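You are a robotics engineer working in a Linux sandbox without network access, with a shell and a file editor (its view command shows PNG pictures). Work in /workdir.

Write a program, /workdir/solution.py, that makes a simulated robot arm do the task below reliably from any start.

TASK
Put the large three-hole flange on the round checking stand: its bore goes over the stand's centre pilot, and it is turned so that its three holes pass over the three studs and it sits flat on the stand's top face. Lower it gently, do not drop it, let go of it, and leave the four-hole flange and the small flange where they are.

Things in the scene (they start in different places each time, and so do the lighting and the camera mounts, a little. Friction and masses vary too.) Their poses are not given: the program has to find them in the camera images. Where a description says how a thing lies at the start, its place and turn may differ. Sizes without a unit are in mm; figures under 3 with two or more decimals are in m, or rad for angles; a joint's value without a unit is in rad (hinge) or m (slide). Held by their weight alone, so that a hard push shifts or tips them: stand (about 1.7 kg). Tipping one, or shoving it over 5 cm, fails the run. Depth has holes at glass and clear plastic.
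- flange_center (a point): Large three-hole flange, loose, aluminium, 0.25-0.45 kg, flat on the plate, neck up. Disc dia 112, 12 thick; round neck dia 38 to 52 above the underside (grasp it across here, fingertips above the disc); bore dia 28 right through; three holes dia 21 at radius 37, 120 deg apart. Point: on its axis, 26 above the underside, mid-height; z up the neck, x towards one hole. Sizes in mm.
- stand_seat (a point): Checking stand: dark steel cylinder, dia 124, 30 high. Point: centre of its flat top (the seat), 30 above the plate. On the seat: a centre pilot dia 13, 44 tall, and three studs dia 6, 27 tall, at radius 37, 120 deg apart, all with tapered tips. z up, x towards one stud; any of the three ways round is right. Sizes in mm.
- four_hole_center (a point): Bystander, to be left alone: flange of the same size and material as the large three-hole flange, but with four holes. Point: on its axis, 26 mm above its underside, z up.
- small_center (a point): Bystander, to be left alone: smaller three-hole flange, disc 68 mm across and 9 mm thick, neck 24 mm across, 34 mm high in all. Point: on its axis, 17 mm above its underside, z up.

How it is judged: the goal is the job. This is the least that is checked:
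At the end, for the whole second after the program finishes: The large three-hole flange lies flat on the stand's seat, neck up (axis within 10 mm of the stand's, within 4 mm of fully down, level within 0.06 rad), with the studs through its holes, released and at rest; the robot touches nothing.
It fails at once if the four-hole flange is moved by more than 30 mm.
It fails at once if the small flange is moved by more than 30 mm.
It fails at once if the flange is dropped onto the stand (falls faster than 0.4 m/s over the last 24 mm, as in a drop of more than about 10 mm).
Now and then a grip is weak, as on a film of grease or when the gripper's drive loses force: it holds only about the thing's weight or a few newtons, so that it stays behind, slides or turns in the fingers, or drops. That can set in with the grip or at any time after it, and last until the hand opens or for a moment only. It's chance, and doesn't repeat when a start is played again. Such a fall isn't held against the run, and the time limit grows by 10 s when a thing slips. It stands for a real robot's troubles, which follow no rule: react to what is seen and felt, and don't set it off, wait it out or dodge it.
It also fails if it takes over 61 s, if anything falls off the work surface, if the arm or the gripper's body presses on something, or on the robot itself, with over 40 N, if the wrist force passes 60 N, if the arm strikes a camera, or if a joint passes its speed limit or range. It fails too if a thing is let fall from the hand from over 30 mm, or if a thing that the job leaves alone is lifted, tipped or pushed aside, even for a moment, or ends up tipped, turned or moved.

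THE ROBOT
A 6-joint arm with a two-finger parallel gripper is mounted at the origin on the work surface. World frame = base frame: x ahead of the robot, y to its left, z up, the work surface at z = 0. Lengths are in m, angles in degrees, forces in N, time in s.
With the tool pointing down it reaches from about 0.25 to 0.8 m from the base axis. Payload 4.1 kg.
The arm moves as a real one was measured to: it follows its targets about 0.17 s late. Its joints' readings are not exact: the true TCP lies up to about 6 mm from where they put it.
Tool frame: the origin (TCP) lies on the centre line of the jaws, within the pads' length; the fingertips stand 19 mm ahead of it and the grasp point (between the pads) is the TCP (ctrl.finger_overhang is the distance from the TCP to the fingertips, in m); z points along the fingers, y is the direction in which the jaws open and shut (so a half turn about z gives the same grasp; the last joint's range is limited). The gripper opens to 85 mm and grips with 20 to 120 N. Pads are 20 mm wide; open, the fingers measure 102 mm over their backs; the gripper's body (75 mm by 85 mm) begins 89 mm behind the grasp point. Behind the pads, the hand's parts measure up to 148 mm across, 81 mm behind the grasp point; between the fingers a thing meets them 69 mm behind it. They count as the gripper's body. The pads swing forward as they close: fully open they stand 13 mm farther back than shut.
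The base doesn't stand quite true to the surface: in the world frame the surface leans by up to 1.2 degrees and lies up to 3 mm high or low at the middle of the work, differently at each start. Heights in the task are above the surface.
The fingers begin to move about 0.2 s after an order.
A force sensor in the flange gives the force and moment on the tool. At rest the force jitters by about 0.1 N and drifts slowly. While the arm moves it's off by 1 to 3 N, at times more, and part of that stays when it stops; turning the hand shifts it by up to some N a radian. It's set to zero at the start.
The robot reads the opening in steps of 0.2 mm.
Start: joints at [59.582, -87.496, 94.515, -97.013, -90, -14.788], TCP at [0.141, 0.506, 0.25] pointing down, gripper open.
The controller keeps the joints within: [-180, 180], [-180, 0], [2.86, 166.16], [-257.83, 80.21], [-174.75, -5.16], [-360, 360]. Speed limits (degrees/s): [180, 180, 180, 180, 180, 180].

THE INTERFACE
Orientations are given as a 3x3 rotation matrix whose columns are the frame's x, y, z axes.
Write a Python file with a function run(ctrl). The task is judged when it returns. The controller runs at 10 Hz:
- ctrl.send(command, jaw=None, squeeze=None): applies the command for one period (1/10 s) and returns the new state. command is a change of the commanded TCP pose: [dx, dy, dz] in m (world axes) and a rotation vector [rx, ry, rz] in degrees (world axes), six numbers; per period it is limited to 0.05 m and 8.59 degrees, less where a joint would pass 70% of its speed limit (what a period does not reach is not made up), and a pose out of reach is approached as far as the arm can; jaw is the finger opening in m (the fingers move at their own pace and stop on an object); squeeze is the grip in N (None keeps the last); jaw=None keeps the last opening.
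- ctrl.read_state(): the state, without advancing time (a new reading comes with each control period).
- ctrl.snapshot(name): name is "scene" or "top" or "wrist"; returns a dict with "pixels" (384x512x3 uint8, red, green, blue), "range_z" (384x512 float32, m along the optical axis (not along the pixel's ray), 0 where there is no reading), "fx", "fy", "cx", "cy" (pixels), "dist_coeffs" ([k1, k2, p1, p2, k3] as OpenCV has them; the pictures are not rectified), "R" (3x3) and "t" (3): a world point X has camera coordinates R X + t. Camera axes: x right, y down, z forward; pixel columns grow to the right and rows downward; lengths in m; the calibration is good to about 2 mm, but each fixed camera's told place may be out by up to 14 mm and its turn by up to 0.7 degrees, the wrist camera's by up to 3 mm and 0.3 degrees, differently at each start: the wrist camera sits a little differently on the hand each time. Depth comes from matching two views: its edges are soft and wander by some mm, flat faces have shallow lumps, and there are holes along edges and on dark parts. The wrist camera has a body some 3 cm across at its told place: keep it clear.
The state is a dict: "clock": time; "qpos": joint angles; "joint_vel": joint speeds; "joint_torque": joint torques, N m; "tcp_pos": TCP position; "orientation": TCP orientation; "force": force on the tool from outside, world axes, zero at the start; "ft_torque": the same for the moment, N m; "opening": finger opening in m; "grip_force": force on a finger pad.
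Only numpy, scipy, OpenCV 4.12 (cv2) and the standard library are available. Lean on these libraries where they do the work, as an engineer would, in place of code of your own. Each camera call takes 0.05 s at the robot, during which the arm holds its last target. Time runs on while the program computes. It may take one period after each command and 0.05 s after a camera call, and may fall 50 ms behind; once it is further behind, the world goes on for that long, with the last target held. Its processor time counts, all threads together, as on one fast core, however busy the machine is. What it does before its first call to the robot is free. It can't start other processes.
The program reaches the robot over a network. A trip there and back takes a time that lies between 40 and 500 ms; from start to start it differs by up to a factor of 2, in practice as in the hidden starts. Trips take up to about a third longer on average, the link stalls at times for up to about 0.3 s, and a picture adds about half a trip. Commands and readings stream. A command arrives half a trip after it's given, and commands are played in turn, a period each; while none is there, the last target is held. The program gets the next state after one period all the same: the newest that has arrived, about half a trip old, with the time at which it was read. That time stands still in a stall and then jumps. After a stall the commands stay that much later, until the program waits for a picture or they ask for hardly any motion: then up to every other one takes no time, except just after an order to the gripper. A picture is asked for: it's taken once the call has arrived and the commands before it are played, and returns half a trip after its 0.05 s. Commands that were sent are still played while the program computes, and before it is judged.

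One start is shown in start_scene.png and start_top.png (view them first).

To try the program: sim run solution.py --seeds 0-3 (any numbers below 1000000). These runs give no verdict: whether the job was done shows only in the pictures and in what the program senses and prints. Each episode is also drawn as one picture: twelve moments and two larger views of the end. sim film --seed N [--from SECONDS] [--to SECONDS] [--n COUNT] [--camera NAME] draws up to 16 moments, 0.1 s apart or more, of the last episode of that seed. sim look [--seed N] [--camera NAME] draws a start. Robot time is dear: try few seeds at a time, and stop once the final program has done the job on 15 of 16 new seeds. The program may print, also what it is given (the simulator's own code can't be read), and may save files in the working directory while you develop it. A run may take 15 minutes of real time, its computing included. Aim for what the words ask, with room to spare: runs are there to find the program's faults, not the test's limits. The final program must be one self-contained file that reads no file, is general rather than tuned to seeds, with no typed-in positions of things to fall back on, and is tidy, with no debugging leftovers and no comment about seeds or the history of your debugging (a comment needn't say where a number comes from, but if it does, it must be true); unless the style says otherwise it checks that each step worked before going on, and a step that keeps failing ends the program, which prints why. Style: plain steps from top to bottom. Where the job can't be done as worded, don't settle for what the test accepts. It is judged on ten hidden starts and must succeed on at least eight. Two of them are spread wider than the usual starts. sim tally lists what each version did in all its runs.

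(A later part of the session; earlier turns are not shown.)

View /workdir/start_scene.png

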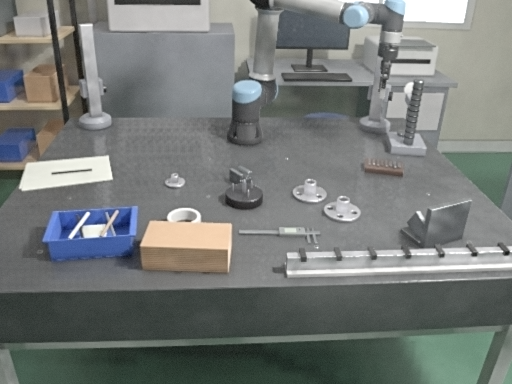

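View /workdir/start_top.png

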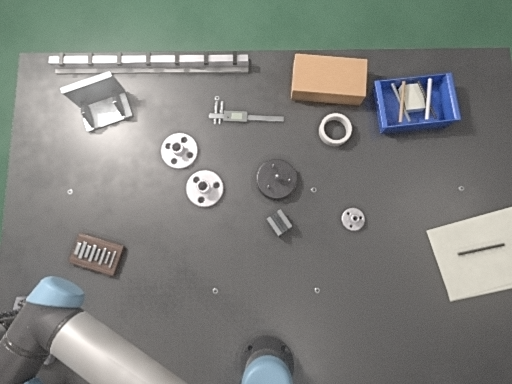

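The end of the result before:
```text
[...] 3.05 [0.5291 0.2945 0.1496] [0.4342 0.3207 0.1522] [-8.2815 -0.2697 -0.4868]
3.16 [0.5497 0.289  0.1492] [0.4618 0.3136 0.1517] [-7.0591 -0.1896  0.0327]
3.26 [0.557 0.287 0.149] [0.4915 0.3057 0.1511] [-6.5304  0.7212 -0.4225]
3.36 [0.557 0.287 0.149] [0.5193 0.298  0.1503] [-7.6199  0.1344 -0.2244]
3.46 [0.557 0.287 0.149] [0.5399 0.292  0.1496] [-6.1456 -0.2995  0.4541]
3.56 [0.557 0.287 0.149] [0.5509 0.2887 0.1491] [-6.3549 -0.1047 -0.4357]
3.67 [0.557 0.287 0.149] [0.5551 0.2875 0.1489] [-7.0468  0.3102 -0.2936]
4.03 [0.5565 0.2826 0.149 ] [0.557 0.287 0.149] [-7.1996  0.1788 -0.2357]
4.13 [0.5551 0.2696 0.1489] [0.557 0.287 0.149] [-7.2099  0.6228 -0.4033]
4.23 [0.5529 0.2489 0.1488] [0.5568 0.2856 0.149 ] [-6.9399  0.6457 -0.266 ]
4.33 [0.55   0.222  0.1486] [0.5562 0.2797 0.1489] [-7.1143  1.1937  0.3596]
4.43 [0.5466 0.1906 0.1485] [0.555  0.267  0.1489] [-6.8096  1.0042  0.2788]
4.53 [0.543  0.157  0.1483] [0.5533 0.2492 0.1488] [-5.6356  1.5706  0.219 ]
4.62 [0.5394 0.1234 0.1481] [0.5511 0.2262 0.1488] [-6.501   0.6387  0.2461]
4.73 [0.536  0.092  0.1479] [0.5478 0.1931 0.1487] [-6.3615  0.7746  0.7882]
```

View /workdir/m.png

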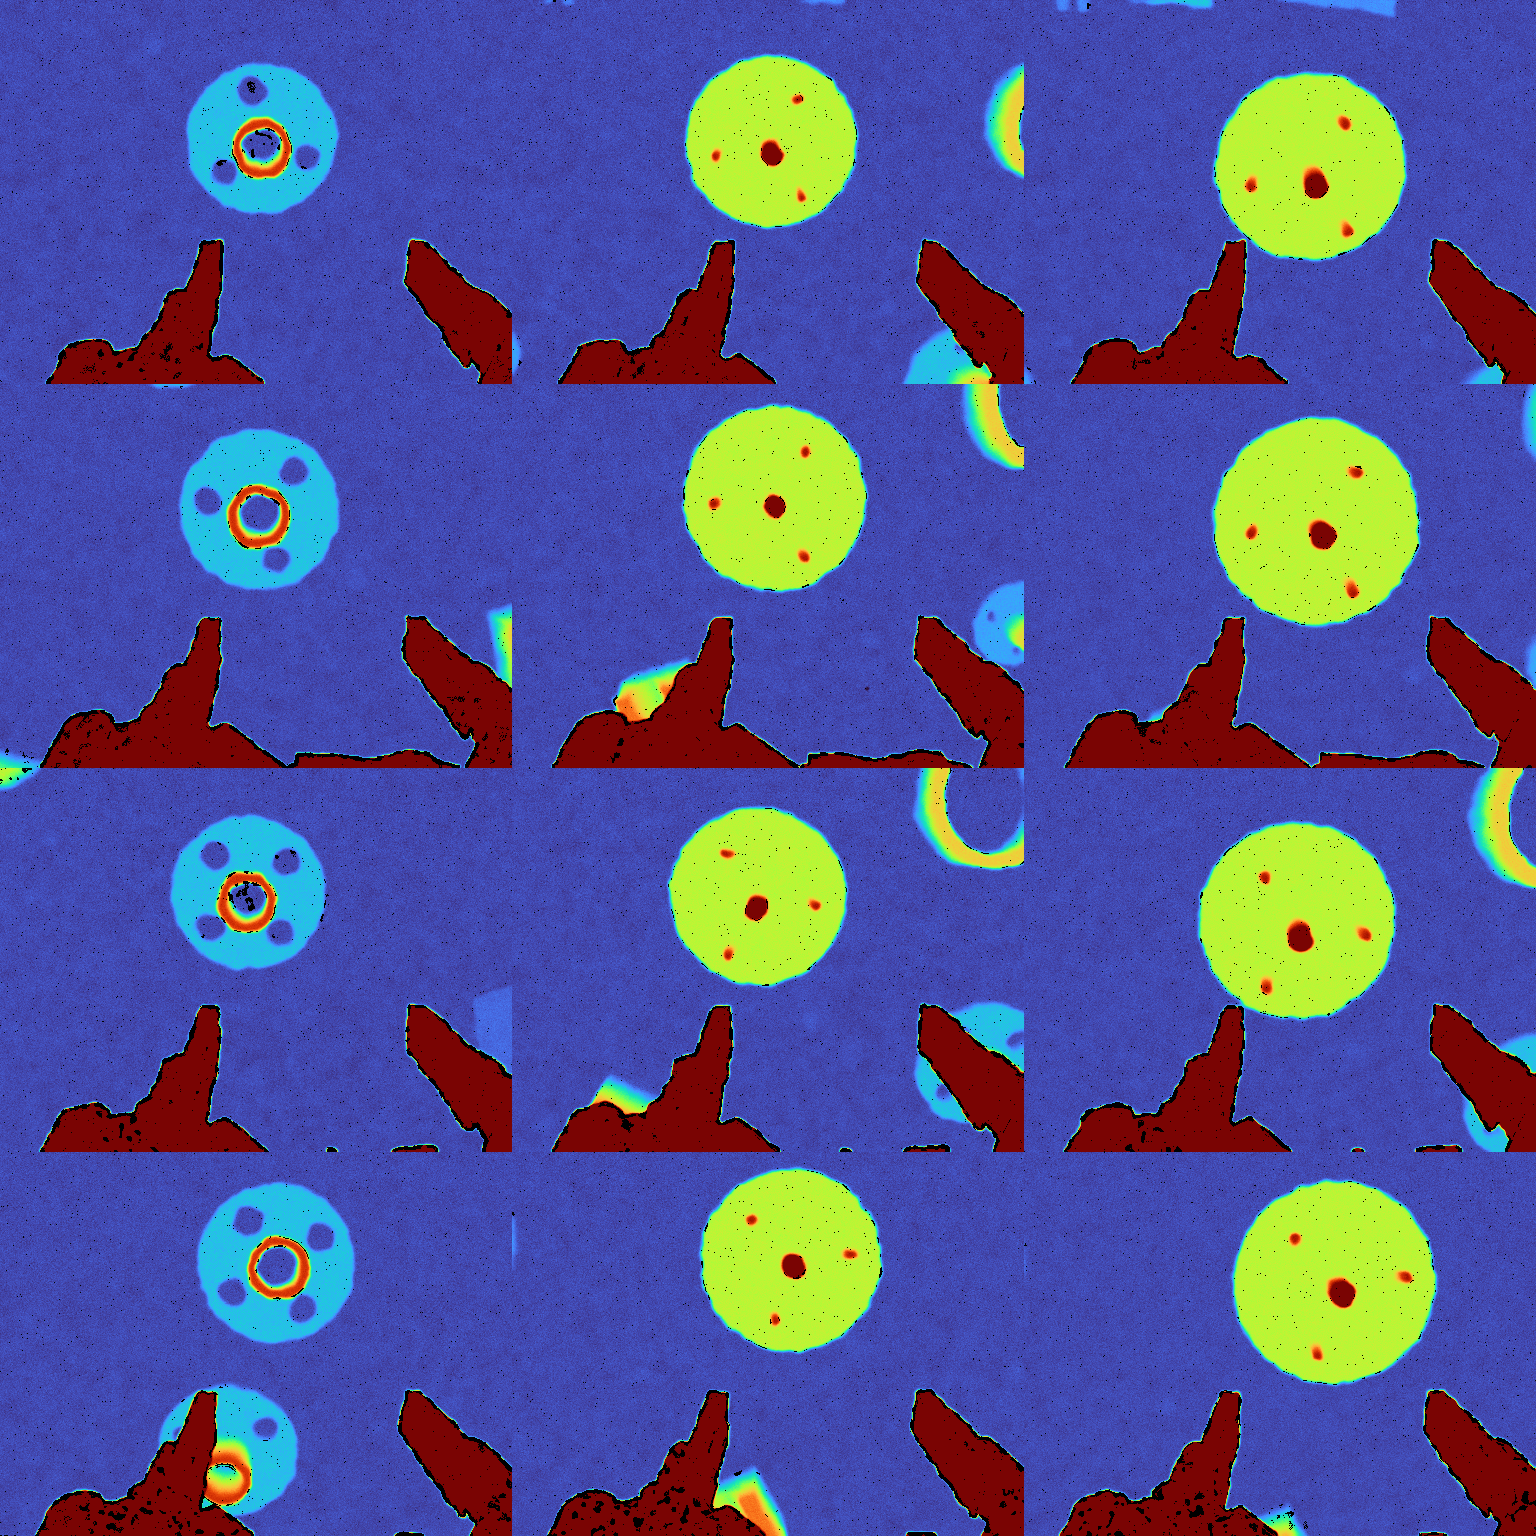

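```bash
cd /workdir; cat > solution.py <<'E'
"""Put the large three-hole flange on the checking stand.

The top camera gives rough places. The wrist camera's depth gives the exact
poses of the stand and of the flange, also while the flange is in the hand.
Poses are 4x4 matrices in the world frame; lengths are in m, angles in degrees.
A flange's pose is the centre of its underside (z up the neck, x towards a
hole); the stand's is the centre of its seat (z up, x towards a stud).
"""
import cv2
import numpy as np
from scipy.ndimage import map_coordinates
from scipy.optimize import minimize
from scipy.spatial.transform import Rotation

cv2.setNumThreads(1)

# The parts.
DISC_RADIUS, DISC_THICKNESS = 0.056, 0.012
NECK_RADIUS = 0.019
HOLE_RADIUS, BOLT_RADIUS = 0.0105, 0.037
STAND_RADIUS, STAND_HEIGHT = 0.062, 0.030
PILOT_HEIGHT, STUD_HEIGHT = 0.044, 0.027

# The grasp. A light squeeze lets the neck slide before a jam can overload the wrist.
GRASP_HEIGHT = 0.036
SQUEEZE = 25.0
JAW_OPEN, JAW_APPROACH, JAW_RELEASE = 0.085, 0.064, 0.050
MAX_TILT = 45.0

# The motion.
LOOK_HEIGHT = 0.15
CARRY_GAP = PILOT_HEIGHT + 0.025
BUMP_FORCE, SEAT_FORCE = 12.0, 6.0
ATTEMPTS = 4


class Failure(Exception):
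    """The job cannot go on."""


class Mishap(Exception):
    """This attempt went wrong, but another may work."""


# ---------------------------------------------------------------- geometry

def pose(position=(0, 0, 0), rotation=np.eye(3)):
    result = np.eye(4)
    result[:3, :3], result[:3, 3] = rotation, position
    return result


def turn(axis, angle):
    return pose(rotation=Rotation.from_euler(axis, angle, degrees=True).as_matrix())


def rise(height):
    return pose((0, 0, height))


def relative(frame, other):
    return np.linalg.inv(frame) @ other


def tilt(frame):
    return np.degrees(np.arccos(np.clip(frame[2, 2], -1, 1)))


def outward(position):
    """Level direction from the robot's base towards a position."""
    return np.append(position[:2], 0) / np.hypot(*position[:2])


def plane_frame(origin, normal, towards=(1, 0, 0)):
    y = np.cross(normal, towards)
    y = y / np.linalg.norm(y)
    return pose(origin, np.column_stack([np.cross(y, normal), y, normal]))


def nearest_way_round(frame, direction):
    """Of a part's three equivalent poses, the one whose x is nearest a direction."""
    return max((frame @ turn("z", angle) for angle in (0, 120, 240)),
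               key=lambda option: option[:3, 0] @ direction)


def square_grid(half_width, cell):
    count = int(round(half_width / cell))
    return np.mgrid[-count:count + 1, -count:count + 1] * cell


def bolt_circle(angle=0.0):
    angles = np.radians(angle + np.array([0, 120, 240]))
    return BOLT_RADIUS * np.column_stack([np.cos(angles), np.sin(angles)])


def seat_outline(x, y, angle):
    """Signed distance to the edge of the stand's seat, positive on the metal."""
    return STAND_RADIUS - np.hypot(x, y)


def disc_outline(x, y, angle):
    """Signed distance to the edges of the three-hole disc, positive on the metal."""
    holes = [np.hypot(x - hx, y - hy) - HOLE_RADIUS for hx, hy in bolt_circle(angle)]
    return np.min(holes + [DISC_RADIUS - np.hypot(x, y)], axis=0)


# ------------------------------------------------------------------ vision

def point_cloud(shot, stride):
    rows, cols = (index * stride for index in np.nonzero(shot["range_z"][::stride, ::stride] > 0))
    matrix = np.array([[shot["fx"], 0, shot["cx"]], [0, shot["fy"], shot["cy"]], [0, 0, 1]])
    pixels = np.column_stack([cols, rows]).astype(np.float32)[:, None]
    rays = cv2.undistortPoints(pixels, matrix, np.asarray(shot["dist_coeffs"]))[:, 0]
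    depth = shot["range_z"][rows, cols][:, None]
    return (np.hstack([rays * depth, depth]) - shot["t"]) @ shot["R"]


def fit_plane(points):
    centre = points.mean(axis=0)
    normal = np.linalg.eigh(np.cov(points.T))[1][:, 0]
    return centre, normal * np.sign(normal[2])


def survey(shot):
    """Rough places on the plate, best match first: (likely stands, likely large flanges)."""
    points = point_cloud(shot, 1)
    distance = np.hypot(points[:, 0], points[:, 1])
    points = points[(distance > 0.15) & (distance < 0.95) & (points[:, 2] > -0.05)]
    height = points[:, 2]
    for tolerance in (0.05, 0.02, 0.01, 0.005):
        centre, normal = fit_plane(points[np.abs(height) < tolerance][::5])
        height = (points - centre) @ normal

    cell = 0.004
    corner = points[:, :2].min(axis=0)
    index = ((points[:, :2] - corner) / cell).astype(int)
    shape = index.max(axis=0) + 1
    flat = np.ravel_multi_index(index.T, shape)
    count, total, squares = (np.bincount(flat, np.minimum(height, 0.08) ** power, shape.prod())
                             .reshape(shape) for power in (0, 1, 2))
    radius = np.hypot(*square_grid(0.072, cell))

    def window_sum(image, kernel):
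        return cv2.filter2D(image, -1, kernel.astype(float), borderType=cv2.BORDER_CONSTANT)

    def best_places(profile, how_many):
        energy = window_sum(count, profile ** 2)
        error = window_sum(squares, radius < 0.072) - 2 * window_sum(total, profile) + energy
        misfit = (error + 0.01) / (energy + 1e-4)
        places = []
        for _ in range(how_many):
            i, j = np.unravel_index(misfit.argmin(), misfit.shape)
            xy = corner + (np.array([i, j]) + 0.5) * cell
            if np.hypot(*xy) < 0.85:
                places.append(np.append(xy, centre[2] - (xy - centre[:2]) @ normal[:2] / normal[2]))
            cv2.circle(misfit, (int(j), int(i)), int(0.08 / cell), 1e9, -1)
        return places

    stand = np.where(radius < STAND_RADIUS, STAND_HEIGHT, 0)
    # From this far off, the hollow neck blurs into a lower, solid boss.
    flange = np.select([radius < NECK_RADIUS, radius < DISC_RADIUS], [0.032, DISC_THICKNESS])
    return best_places(stand, 2), best_places(flange, 4)


def upward_planes(points, how_many=5):
    """The largest upward-facing planes among the points (RANSAC), as (centre, normal)."""
    random = np.random.default_rng(0)
    for _ in range(how_many):
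        if len(points) < 200:
            return
        a, b, c = points[random.integers(len(points), size=(3, 400))]
        normals = np.cross(b - a, c - a)
        normals /= np.linalg.norm(normals, axis=1, keepdims=True) + 1e-12
        voters = points[random.integers(len(points), size=800)]
        votes = (np.abs(voters @ normals.T - (a * normals).sum(axis=1)) < 0.0015).sum(axis=0)
        best = np.argmax(votes * (np.abs(normals[:, 2]) > 0.5))
        centre, normal = a[best], normals[best]
        for _ in range(3):
            centre, normal = fit_plane(points[np.abs((points - centre) @ normal) < 0.0015])
        yield centre, normal
        points = points[np.abs((points - centre) @ normal) > 0.003]


def face_evidence(shot, frame, x, y):
    """For points on a frame's xy plane: 1 on a surface, -1 in free air, 0 where hidden."""
    rotation, origin = shot["R"] @ frame[:3, :3], shot["R"] @ frame[:3, 3] + shot["t"]
    seen = x[..., None] * rotation[:, 0] + y[..., None] * rotation[:, 1] + origin
    u, v = seen[..., 0] / seen[..., 2], seen[..., 1] / seen[..., 2]
    k1, k2, p1, p2, k3 = shot["dist_coeffs"]
    r2 = u * u + v * v
    radial = 1 + r2 * (k1 + r2 * (k2 + r2 * k3))
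    cols = shot["fx"] * (u * radial + 2 * p1 * u * v + p2 * (r2 + 2 * u * u)) + shot["cx"]
    rows = shot["fy"] * (v * radial + 2 * p2 * u * v + p1 * (r2 + 2 * v * v)) + shot["cy"]
    depth = map_coordinates(shot["range_z"], [rows, cols], order=0)
    height = (depth / seen[..., 2] - 1) * (origin @ rotation[:, 2])
    return np.where((depth == 0) | (r2 > 1) | (height > 0.004), 0.0, np.sign(height + 0.004))


def find_faces(shot, guess, reach, outline, angles):
    """Frames of flat faces with the given outline near a guess, best match first."""
    cell, size = 0.002, 0.07
    points = point_cloud(shot, 3)
    points = points[np.linalg.norm(points - guess, axis=1) < reach + size]

    def edge_weights(x, y, angle):
        distance = outline(x, y, angle)
        return np.clip(distance / 0.003, -1, 1) * (np.abs(distance) < 0.005)

    templates = [edge_weights(*square_grid(size, cell), a).astype(np.float32) for a in angles]
    x, y = square_grid(size, 0.0012)
    weights = edge_weights(x, y, 0)
    x, y, weights = (array[weights != 0] for array in (x, y, weights))

    faces = []
    for centre, normal in upward_planes(points):
        plane = plane_frame(guess - normal * ((guess - centre) @ normal), normal)
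        view = face_evidence(shot, plane, *square_grid(reach + size, cell)).astype(np.float32)
        scores = np.array([cv2.matchTemplate(view, t, cv2.TM_CCORR) / np.abs(t).sum()
                           for t in templates])
        if scores.max() < 0.25:
            continue
        k, i, j = np.unravel_index(scores.argmax(), scores.shape)
        offset = (np.array([i, j]) - scores.shape[1] // 2) * cell
        rough = plane @ pose((*offset, 0)) @ turn("z", angles[k])

        def nudged(step):
            return rough @ pose((step[0] * cell, step[1] * cell, 0)) @ turn("z", 3 * step[2])

        fit = minimize(lambda step: -weights @ face_evidence(shot, nudged(step), x, y),
                       np.zeros(3), method="Nelder-Mead",
                       options={"initial_simplex": np.eye(4, 3) - 0.25, "maxfev": 50})
        evidence = face_evidence(shot, nudged(fit.x), x, y)
        agreement = weights @ evidence / np.abs(weights * evidence).sum()
        if agreement > 0.65:
            faces.append((fit.fun, nudged(fit.x)))
    return [frame for _, frame in sorted(faces, key=lambda face: face[0])]


def see_stand(shot, guess):
    """The stand's pose, from the rim of its seat and its three studs, or None."""
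    for seat in find_faces(shot, guess, 0.05, seat_outline, [0]):
        x, y, z = ((point_cloud(shot, 1) - seat[:3, 3]) @ seat[:3, :3]).T
        on_stud = (np.abs(np.hypot(x, y) - BOLT_RADIUS) < 0.008) & (np.abs(z - 0.022) < 0.010)
        bearings = np.arctan2(y[on_stud], x[on_stud])
        angle = np.angle(np.exp(3j * bearings).sum(), deg=True) / 3
        studs = [on_stud & (np.hypot(x - sx, y - sy) < 0.008) for sx, sy in bolt_circle(angle)]
        tips = np.array([x[stud].mean() + 1j * y[stud].mean() for stud in studs if stud.sum() > 5])
        if len(tips) >= 2:
            return seat @ turn("z", np.angle((tips ** 3).sum(), deg=True) / 3)
    return None


def see_flange(shot, guess, reach):
    """The three-hole flange's pose, or None. A disc with metal where a hole is due is not it."""
    x, y = square_grid(0.005, 0.001)
    for face in find_faces(shot, guess, reach, disc_outline, range(0, 120, 6)):
        blocked = [np.mean(face_evidence(shot, face, x + hx, y + hy) > 0)
                   for hx, hy in bolt_circle()]
        if max(blocked) < 0.6:
            return face @ rise(-DISC_THICKNESS)
    return None


def is_seated(flange, stand):
    on_seat = relative(stand, nearest_way_round(flange, stand[:3, 0]))
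    return (np.hypot(*on_seat[:2, 3]) < 0.009 and abs(on_seat[2, 3]) < 0.0025
            and tilt(on_seat) < 2.5 and on_seat[0, 0] > np.cos(np.radians(15)))


# ------------------------------------------------------------------ motion

class Arm:
    """Smooth, watched moves of the TCP, and the gripper."""

    def __init__(self, ctrl):
        self.ctrl = ctrl
        self.state = ctrl.read_state()
        self.target = self.home = self.measured()
        self.grip = None  # the flange's pose in the tool frame while it is held

    def measured(self):
        return pose(self.state["tcp_pos"], self.state["orientation"])

    def has_neck(self):
        return abs(self.state["opening"] - 2 * NECK_RADIUS) < 0.004

    def hold(self, periods=1, **gripper):
        for _ in range(periods):
            self.state = self.ctrl.send(np.zeros(6), **gripper)

    def settle(self):
        """Wait until fresh readings show the arm at rest."""
        began = self.state["clock"]
        for _ in range(25):
            self.hold()
            waited = self.state["clock"] - began
            error = np.linalg.norm(self.state["tcp_pos"] - self.target[:3, 3])
            if np.abs(self.state["joint_vel"]).max() < 1 and waited > (0.15 if error < 0.001 else 1):
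                break
        if error > 0.003:  # the controller cut some commands short
            self.target = self.measured()

    def move(self, goal, speed=0.35, push_limit=None):
        """Go straight to a pose. Returns False if an upward push on the tool stopped it."""
        rest_force = self.state["force"][2]
        for _ in range(3):
            shift = goal[:3, 3] - self.target[:3, 3]
            spin = Rotation.from_matrix(goal[:3, :3] @ self.target[:3, :3].T).as_rotvec(degrees=True)
            cruise = 10 * max(np.linalg.norm(shift) / speed, np.linalg.norm(spin) / 70, 0.1)
            steps = np.convolve(np.ones(int(np.ceil(cruise))), np.ones(5 if speed > 0.1 else 2))
            for share in steps / steps.sum():
                self.state = self.ctrl.send(np.append(shift, spin) * share)
                rotation = Rotation.from_rotvec(spin * share, degrees=True).as_matrix()
                self.target = pose(self.target[:3, 3] + shift * share, rotation @ self.target[:3, :3])
                if self.grip is not None and not self.has_neck():
                    self.stop()
                    raise Mishap("the flange slipped out of the fingers")
                if push_limit and self.state["force"][2] - rest_force > push_limit:
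                    self.stop()
                    return False
            self.settle()
            if np.linalg.norm(goal[:3, 3] - self.target[:3, 3]) < 0.003:
                return True
        raise Mishap(f"the arm cannot get to {goal[:3, 3].round(3)}")

    def stop(self):
        """Stop, taking back any descent that was ordered beyond the last reading."""
        back = np.clip(self.state["tcp_pos"][2] - self.target[2, 3], 0, 0.02)
        self.state = self.ctrl.send([0, 0, back, 0, 0, 0])
        self.target = rise(back) @ self.target
        self.settle()

    def set_jaw(self, width):
        """Order an opening and wait until the fingers have stopped."""
        self.hold(jaw=width, squeeze=SQUEEZE)
        first = self.state
        for _ in range(20):
            before = self.state
            self.hold()
            opening = self.state["opening"]
            moved = abs(opening - first["opening"]) > 0.003
            still = self.state["clock"] - before["clock"] > 0.05 and abs(opening - before["opening"]) < 0.0003
            if abs(opening - width) < 0.002 or (moved and still):
                return


# ------------------------------------------------------------------- steps

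def look_down(arm, place, heading=None, height=LOOK_HEIGHT):
    """Take a wrist picture from above a place, with the fingers out of the way."""
    heading = outward(place) if heading is None else heading
    above = plane_frame(place + (0, 0, height), (0, 0, 1), heading)
    arm.move(above @ pose((-0.045, -0.02, 0)) @ turn("x", 180))
    return arm.ctrl.snapshot("wrist")


def locate_stand(arm, places):
    """Find the stand, then measure it with the hand turned as it will be for placing,
    so that the camera's mounting error is the same for the stand and the held flange."""
    for place in places:
        stand = see_stand(look_down(arm, place), place + (0, 0, STAND_HEIGHT))
        if stand is None:
            continue
        stand = nearest_way_round(stand, -outward(place))
        for height in (0.11, 0.13):
            again = see_stand(look_down(arm, stand[:3, 3], -stand[:3, 0], height), stand[:3, 3])
            if again is not None:
                return nearest_way_round(again, stand[:3, 0])
    raise Failure("the stand and its studs were not found")


def locate_flange(arm, places):
    """Look at the likely places until the flange with three holes turns up."""
    likeliest = sorted(places[:2], key=lambda place: np.linalg.norm(place - arm.target[:3, 3]))
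    for place in likeliest + places:
        flange = see_flange(look_down(arm, place), place, 0.05)
        if flange is not None:
            return flange
    raise Failure("the three-hole flange was not found lying neck up")


def held_flange(arm):
    """Measure the flange in the fingers, bring arm.grip up to date and return its pose."""
    expected = arm.target @ arm.grip
    for _ in range(2):
        flange = see_flange(arm.ctrl.snapshot("wrist"), expected[:3, 3], 0.02)
        if flange is not None:
            flange = nearest_way_round(flange, expected[:3, 0])
            arm.grip = relative(arm.target, flange)
            return flange
    raise Mishap("the flange is not seen in the fingers")


def carry_to(arm, goal, speed, push_limit=BUMP_FORCE):
    """Move so that the held flange gets to a pose."""
    return arm.move(goal @ np.linalg.inv(arm.grip), speed, push_limit)


def pick_up(arm, flange):
    """Grip the neck, with the fingers clear of the holes, and check that the flange comes along."""
    if tilt(flange) > MAX_TILT:
        raise Failure(f"the flange is tipped by {tilt(flange):.0f} degrees, too far to grasp")
    flange = nearest_way_round(flange, -outward(flange[:3, 3]))
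    grasp = flange @ rise(GRASP_HEIGHT) @ turn("y", 180)
    arm.hold(jaw=JAW_APPROACH)
    arm.move(grasp @ rise(-0.05))
    if not arm.move(grasp, 0.05, BUMP_FORCE):
        raise Mishap("the fingers met something on the way to the neck")
    arm.set_jaw(0.0)
    if not arm.has_neck():
        raise Mishap("the fingers did not close on the neck")

    arm.grip = relative(grasp, flange)
    arm.move(rise(0.015) @ grasp, 0.05)
    held_flange(arm)
    if arm.grip[2, 3] > GRASP_HEIGHT + 0.003:
        carry_to(arm, flange, 0.015, SEAT_FORCE)
        raise Mishap("the flange slid in the fingers as it was lifted")


def put_on_stand(arm, stand):
    """Carry the flange over the stand and lower it in stages, measuring it before each."""
    over_stand = stand @ rise(CARRY_GAP)
    climb = over_stand[2, 3] - (arm.target @ arm.grip)[2, 3]
    arm.move(rise(max(climb, 0.02)) @ arm.target, 0.2)
    if not carry_to(arm, over_stand, 0.25):
        raise Mishap("the flange met something on the way to the stand")

    for gap in (STUD_HEIGHT + 0.006, 0.004):
        height = relative(stand, held_flange(arm))[2, 3]
        carry_to(arm, stand @ rise(height), 0.03)
        if not carry_to(arm, stand @ rise(min(gap, height)), 0.025):
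            break

    flange = held_flange(arm)
    if relative(stand, flange)[2, 3] < 0.008:
        carry_to(arm, stand @ rise(-0.001), 0.005, SEAT_FORCE)
        flange = held_flange(arm)
    if not is_seated(flange, stand):
        raise Mishap("the flange did not go down to the seat")


def let_go(arm):
    """Open the fingers, at first only a little to spare the studs, and back away."""
    arm.grip = None
    arm.set_jaw(max(JAW_RELEASE, arm.state["opening"]))
    arm.move(arm.target @ rise(-0.05), 0.15)
    arm.hold(jaw=JAW_OPEN)


def find_flange_again(arm, stand):
    """Look for the flange under the hand; failing that, clear the top camera's view and survey."""
    place = np.append(arm.target[:2, 3], stand[2, 3])
    for height, reach in ((0.13, 0.06), (0.24, 0.16)):
        flange = see_flange(look_down(arm, place, arm.target[:3, 0], height), place, reach)
        if flange is not None:
            return flange
    arm.move(arm.home)
    return locate_flange(arm, survey(arm.ctrl.snapshot("top"))[1])


def do_job(arm):
    stand_places, flange_places = survey(arm.ctrl.snapshot("top"))
    stand = locate_stand(arm, stand_places)
    flange = locate_flange(arm, flange_places)
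    for attempt in range(1, ATTEMPTS + 1):
        try:
            pick_up(arm, flange)
            put_on_stand(arm, stand)
        except Mishap as mishap:
            print(f"Attempt {attempt}: {mishap}.")
        let_go(arm)
        flange = find_flange_again(arm, stand)
        if is_seated(flange, stand):
            return relative(stand, flange)
    raise Failure(f"the flange is not on the seat after {ATTEMPTS} attempts")


def run(ctrl):
    try:
        on_seat = do_job(Arm(ctrl))
    except (Failure, Mishap) as reason:
        print(f"Stopped: {reason}.")
    else:
        print(f"Done: the flange is seen on the seat, {1000 * np.hypot(*on_seat[:2, 3]):.1f} mm "
              f"off centre, gap {1000 * on_seat[2, 3]:.1f} mm, tilt {tilt(on_seat):.1f} degrees.")
E
cat > ov.py <<'E'
import pickle,glob,cv2,numpy as np,time,solution as S
np.set_printoptions(precision=4,suppress=True,linewidth=160)
def draw(c,T,kind):
    im=cv2.resize(c['pixels'][...,::-1].copy(),None,fx=1,fy=1)
    if T is None: return im
    K=np.array([[c['fx'],0,c['cx']],[0,c['fy'],c['cy']],[0,0,1]])
    C=[(0,0,.012,.056),(0,0,.052,.014)]+[(x,y,.012,.0105) for x,y in S.bolt_circle()] if kind=='f' else [(0,0,0,.062),(0,0,.044,.005)]+[(x,y,.027,.004) for x,y in S.bolt_circle()]
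    a=np.linspace(0,2*np.pi,60)
    for x,y,z,r in C:
        P=np.c_[x+r*np.cos(a),y+r*np.sin(a),z+0*a]@T[:3,:3].T+T[:3,3]
        u=cv2.projectPoints(P,cv2.Rodrigues(c['R'])[0],c['t'],K,c['dist_coeffs'])[0]
        cv2.polylines(im,[np.round(u*16).astype('i4')],True,(0,0,255),1,cv2.LINE_AA,4)
    return im
if __name__=='__main__':
  rows=[]
  for f in sorted(glob.glob('data/w_*')):
    d=pickle.load(open(f,'rb'));r=[]
    t=time.time();print(S.survey(d['top']),time.time()-t)
    for c in d['pics']:
        t=time.time()
        T=S.see_flange(c,c['guess'],.05) if c['tag']=='f' else S.see_stand(c,c['guess']+[0,0,.03])
        print(c['tag'],None if T is None else (T[:3,3],T[:3,2],round(np.degrees(np.arctan2(T[1,0],T[0,0]))%120,1)),round(time.time()-t,3), S.see_flange(c,c['guess'],.16) is not None)
        r.append(draw(c,T,c['tag'])[:300,110:430])
    rows.append(np.hstack(r))
  cv2.imwrite('m.png',np.vstack(rows))
E
python3 ov.py
```

View /workdir/m.png

```text
([array([ 0.6589, -0.0528,  0.0092]), array([0.3269, 0.5152, 0.0159])], [array([ 0.4389, -0.2328,  0.0047]), array([0.6069, 0.2432, 0.0136]), array([0.4789, 0.2192, 0.0123]), array([0.7869, 0.0592, 0.012 ])]) 0.06461381912231445
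f None 0.066 False
f (array([ 0.4263, -0.2305, -0.001 ]), array([-0.0045, -0.0109,  0.9999]), np.float64(10.9)) 0.066 True
s (array([ 0.6444, -0.05  ,  0.0262]), array([-0.0194, -0.0329,  0.9993]), np.float64(93.8)) 0.054 False
s None 0.021 False
s (array([ 0.6475, -0.0498,  0.0338]), array([-0.0108, -0.0124,  0.9999]), np.float64(93.3)) 0.061 False
([array([ 0.6034, -0.075 , -0.0071]), array([ 0.3194,  0.521 , -0.0038])], [array([ 0.6914,  0.281 , -0.0087]), array([ 0.5514,  0.225 , -0.0067]), array([ 0.5114, -0.259 , -0.0056]), array([-0.0686,  0.589 ,  0.0016])]) 0.05787825584411621
f None 0.073 True
f (array([0.5505, 0.223 , 0.0018]), array([0.0104, 0.0002, 0.9999]), np.float64(79.0)) 0.073 True
s (array([ 0.6098, -0.075 ,  0.0325]), array([0.0099, 0.0044, 0.9999]), np.float64(89.4)) 0.051 False
s (array([ 0.6102, -0.0749,  0.0326]), array([0.0106, 0.0033, 0.9999]), np.float64(90.0)) 0.047 False
s (array([ 0.6111, -0.075 ,  0.0329]), array([0.0087, 0.0054, 0.9999]), np.float64(89.8)) 0.045 False
([array([ 0.6007, -0.1177,  0.0031]), array([ 0.3127,  0.5023, -0.0036])], [array([0.6487, 0.1983, 0.0031]), array([ 0.4607, -0.3057,  0.001 ]), array([ 0.4407,  0.2383, -0.0007]), array([ 0.3207, -0.6817, -0.0005])]) 0.05304360389709473
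f (array([0.6468, 0.2102, 0.008 ]), array([-0.0224, -0.0109,  0.9997]), np.float64(96.8)) 0.072 True
f None 0.064 False
s (array([ 0.5998, -0.1085,  0.0347]), array([-0.0235, -0.0069,  0.9997]), np.float64(29.7)) 0.056 False
s None 0.02 False
s (array([ 0.6001, -0.1074,  0.0348]), array([-0.0209, -0.0053,  0.9998]), np.float64(30.5)) 0.042 False
([array([ 0.5728,  0.0509, -0.0024]), array([0.3048, 0.5309, 0.0069])], [array([ 0.6048,  0.3109, -0.001 ]), array([0.4528, 0.3509, 0.0024]), array([ 0.4728, -0.2291, -0.0026]), array([ 0.7448,  0.0629, -0.0059])]) 0.05589866638183594
f (array([0.4622, 0.3373, 0.0044]), array([ 0.015 , -0.0004,  0.9999]), np.float64(66.3)) 0.067 True
f None 0.086 False
s (array([0.5859, 0.0373, 0.0274]), array([ 0.0161, -0.0149,  0.9998]), np.float64(42.0)) 0.057 False
s (array([0.5768, 0.0344, 0.0178]), array([-0.1261,  0.0055,  0.992 ]), np.float64(63.6)) 0.052 False
s (array([0.5867, 0.0359, 0.0331]), array([0.0142, 0.0012, 0.9999]), np.float64(42.6)) 0.042 True
```

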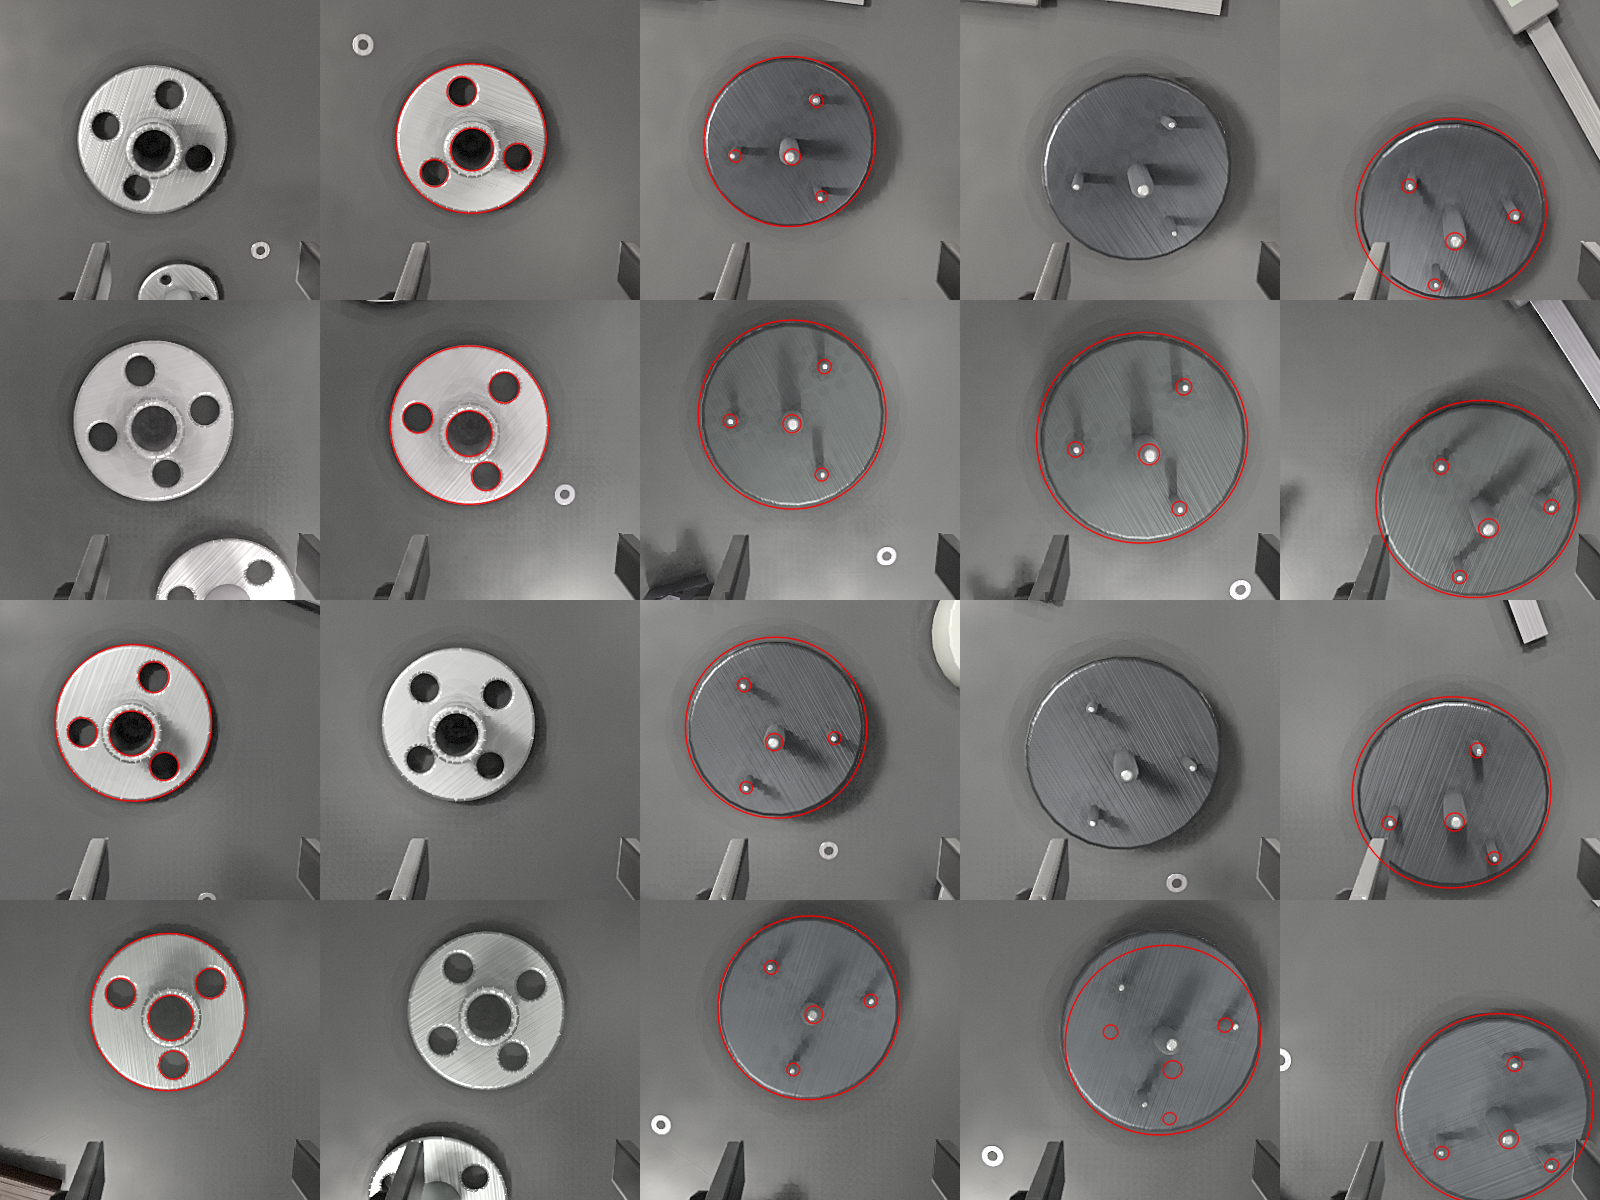

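```bash
cd /workdir; python3 - <<'E'
s=open('solution.py').read()
s=s.replace("STAND_RADIUS, STAND_HEIGHT = 0.062, 0.030\n","STAND_RADIUS, STAND_HEIGHT = 0.062, 0.030\nSEAT_RADIUS = 0.060  # the flat inside the chamfered edge\n")
s=s.replace("return STAND_RADIUS - np.hypot(x, y)","return SEAT_RADIUS - np.hypot(x, y)")
old=s[s.index("        rough = plane @ pose((*offset, 0))"):s.index("        def nudged")]
s=s.replace(old,'''        rough = plane @ pose((*offset, 0)) @ turn("z", angles[k])
        px, py, pz = ((points - rough[:3, 3]) @ rough[:3, :3]).T
        on_face = (outline(px, py, 0) > 0.004) & (np.hypot(px, py) > NECK_RADIUS + 0.004)
        on_face &= np.abs(pz) < 0.004
        if on_face.sum() < 100:
            continue
        centre, normal = fit_plane(points[on_face])
        rough = plane_frame(onto_plane(rough[:3, 3], centre, normal), normal, rough[:3, 0])

''')
s=s.replace("plane_frame(guess - normal * ((guess - centre) @ normal), normal)","plane_frame(onto_plane(guess, centre, normal), normal)")
s=s.replace('''def nearest_way_round''','''def onto_plane(point, centre, normal):
    return point - normal * ((point - centre) @ normal)


def nearest_way_round''',1)
s=s.replace("        if agreement > 0.65:\n","        if agreement > 0.65 and np.mean(evidence[weights > 0] > 0) > 0.3:\n")
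open('solution.py','w').write(s)
E
python3 ov.py | grep -v '^(\['
```

```text
f None 0.078 False
f (array([ 0.4263, -0.2307, -0.0009]), array([-0.0019, -0.0112,  0.9999]), np.float64(10.7)) 0.078 True
s (array([ 0.6455, -0.0493,  0.0338]), array([-0.0064, -0.0126,  0.9999]), np.float64(93.7)) 0.055 False
s (array([ 0.6462, -0.0488,  0.0338]), array([-0.0074, -0.012 ,  0.9999]), np.float64(93.7)) 0.057 False
s (array([ 0.6479, -0.0498,  0.0339]), array([-0.0106, -0.0118,  0.9999]), np.float64(93.3)) 0.066 False
f None 0.09 True
f (array([0.5504, 0.2231, 0.0019]), array([ 0.0115, -0.0001,  0.9999]), np.float64(79.1)) 0.076 True
s (array([ 0.61  , -0.0752,  0.0325]), array([0.0098, 0.0045, 0.9999]), np.float64(89.4)) 0.056 False
s (array([ 0.6102, -0.0751,  0.0327]), array([0.0105, 0.0026, 0.9999]), np.float64(90.0)) 0.055 False
s (array([ 0.6113, -0.0749,  0.0329]), array([0.0088, 0.0054, 0.9999]), np.float64(89.8)) 0.054 False
f (array([0.6468, 0.2103, 0.0081]), array([-0.0216, -0.0115,  0.9997]), np.float64(96.7)) 0.077 True
f None 0.078 False
s (array([ 0.5997, -0.1085,  0.0348]), array([-0.0232, -0.0072,  0.9997]), np.float64(29.7)) 0.05 False
s (array([ 0.5998, -0.108 ,  0.0347]), array([-0.0215, -0.0061,  0.9997]), np.float64(29.9)) 0.053 False
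s (array([ 0.6007, -0.1078,  0.0349]), array([-0.0205, -0.0057,  0.9998]), np.float64(30.4)) 0.056 False
f (array([0.4622, 0.3372, 0.0045]), array([0.0153, 0.0009, 0.9999]), np.float64(66.4)) 0.078 True
f None 0.105 False
s (array([0.5861, 0.0375, 0.0329]), array([0.0128, 0.0008, 0.9999]), np.float64(42.0)) 0.052 False
s (array([0.5865, 0.0381, 0.0329]), array([0.015 , 0.0004, 0.9999]), np.float64(42.0)) 0.051 False
s (array([0.5866, 0.0365, 0.0331]), array([0.0141, 0.0015, 0.9999]), np.float64(42.6)) 0.052 False
```

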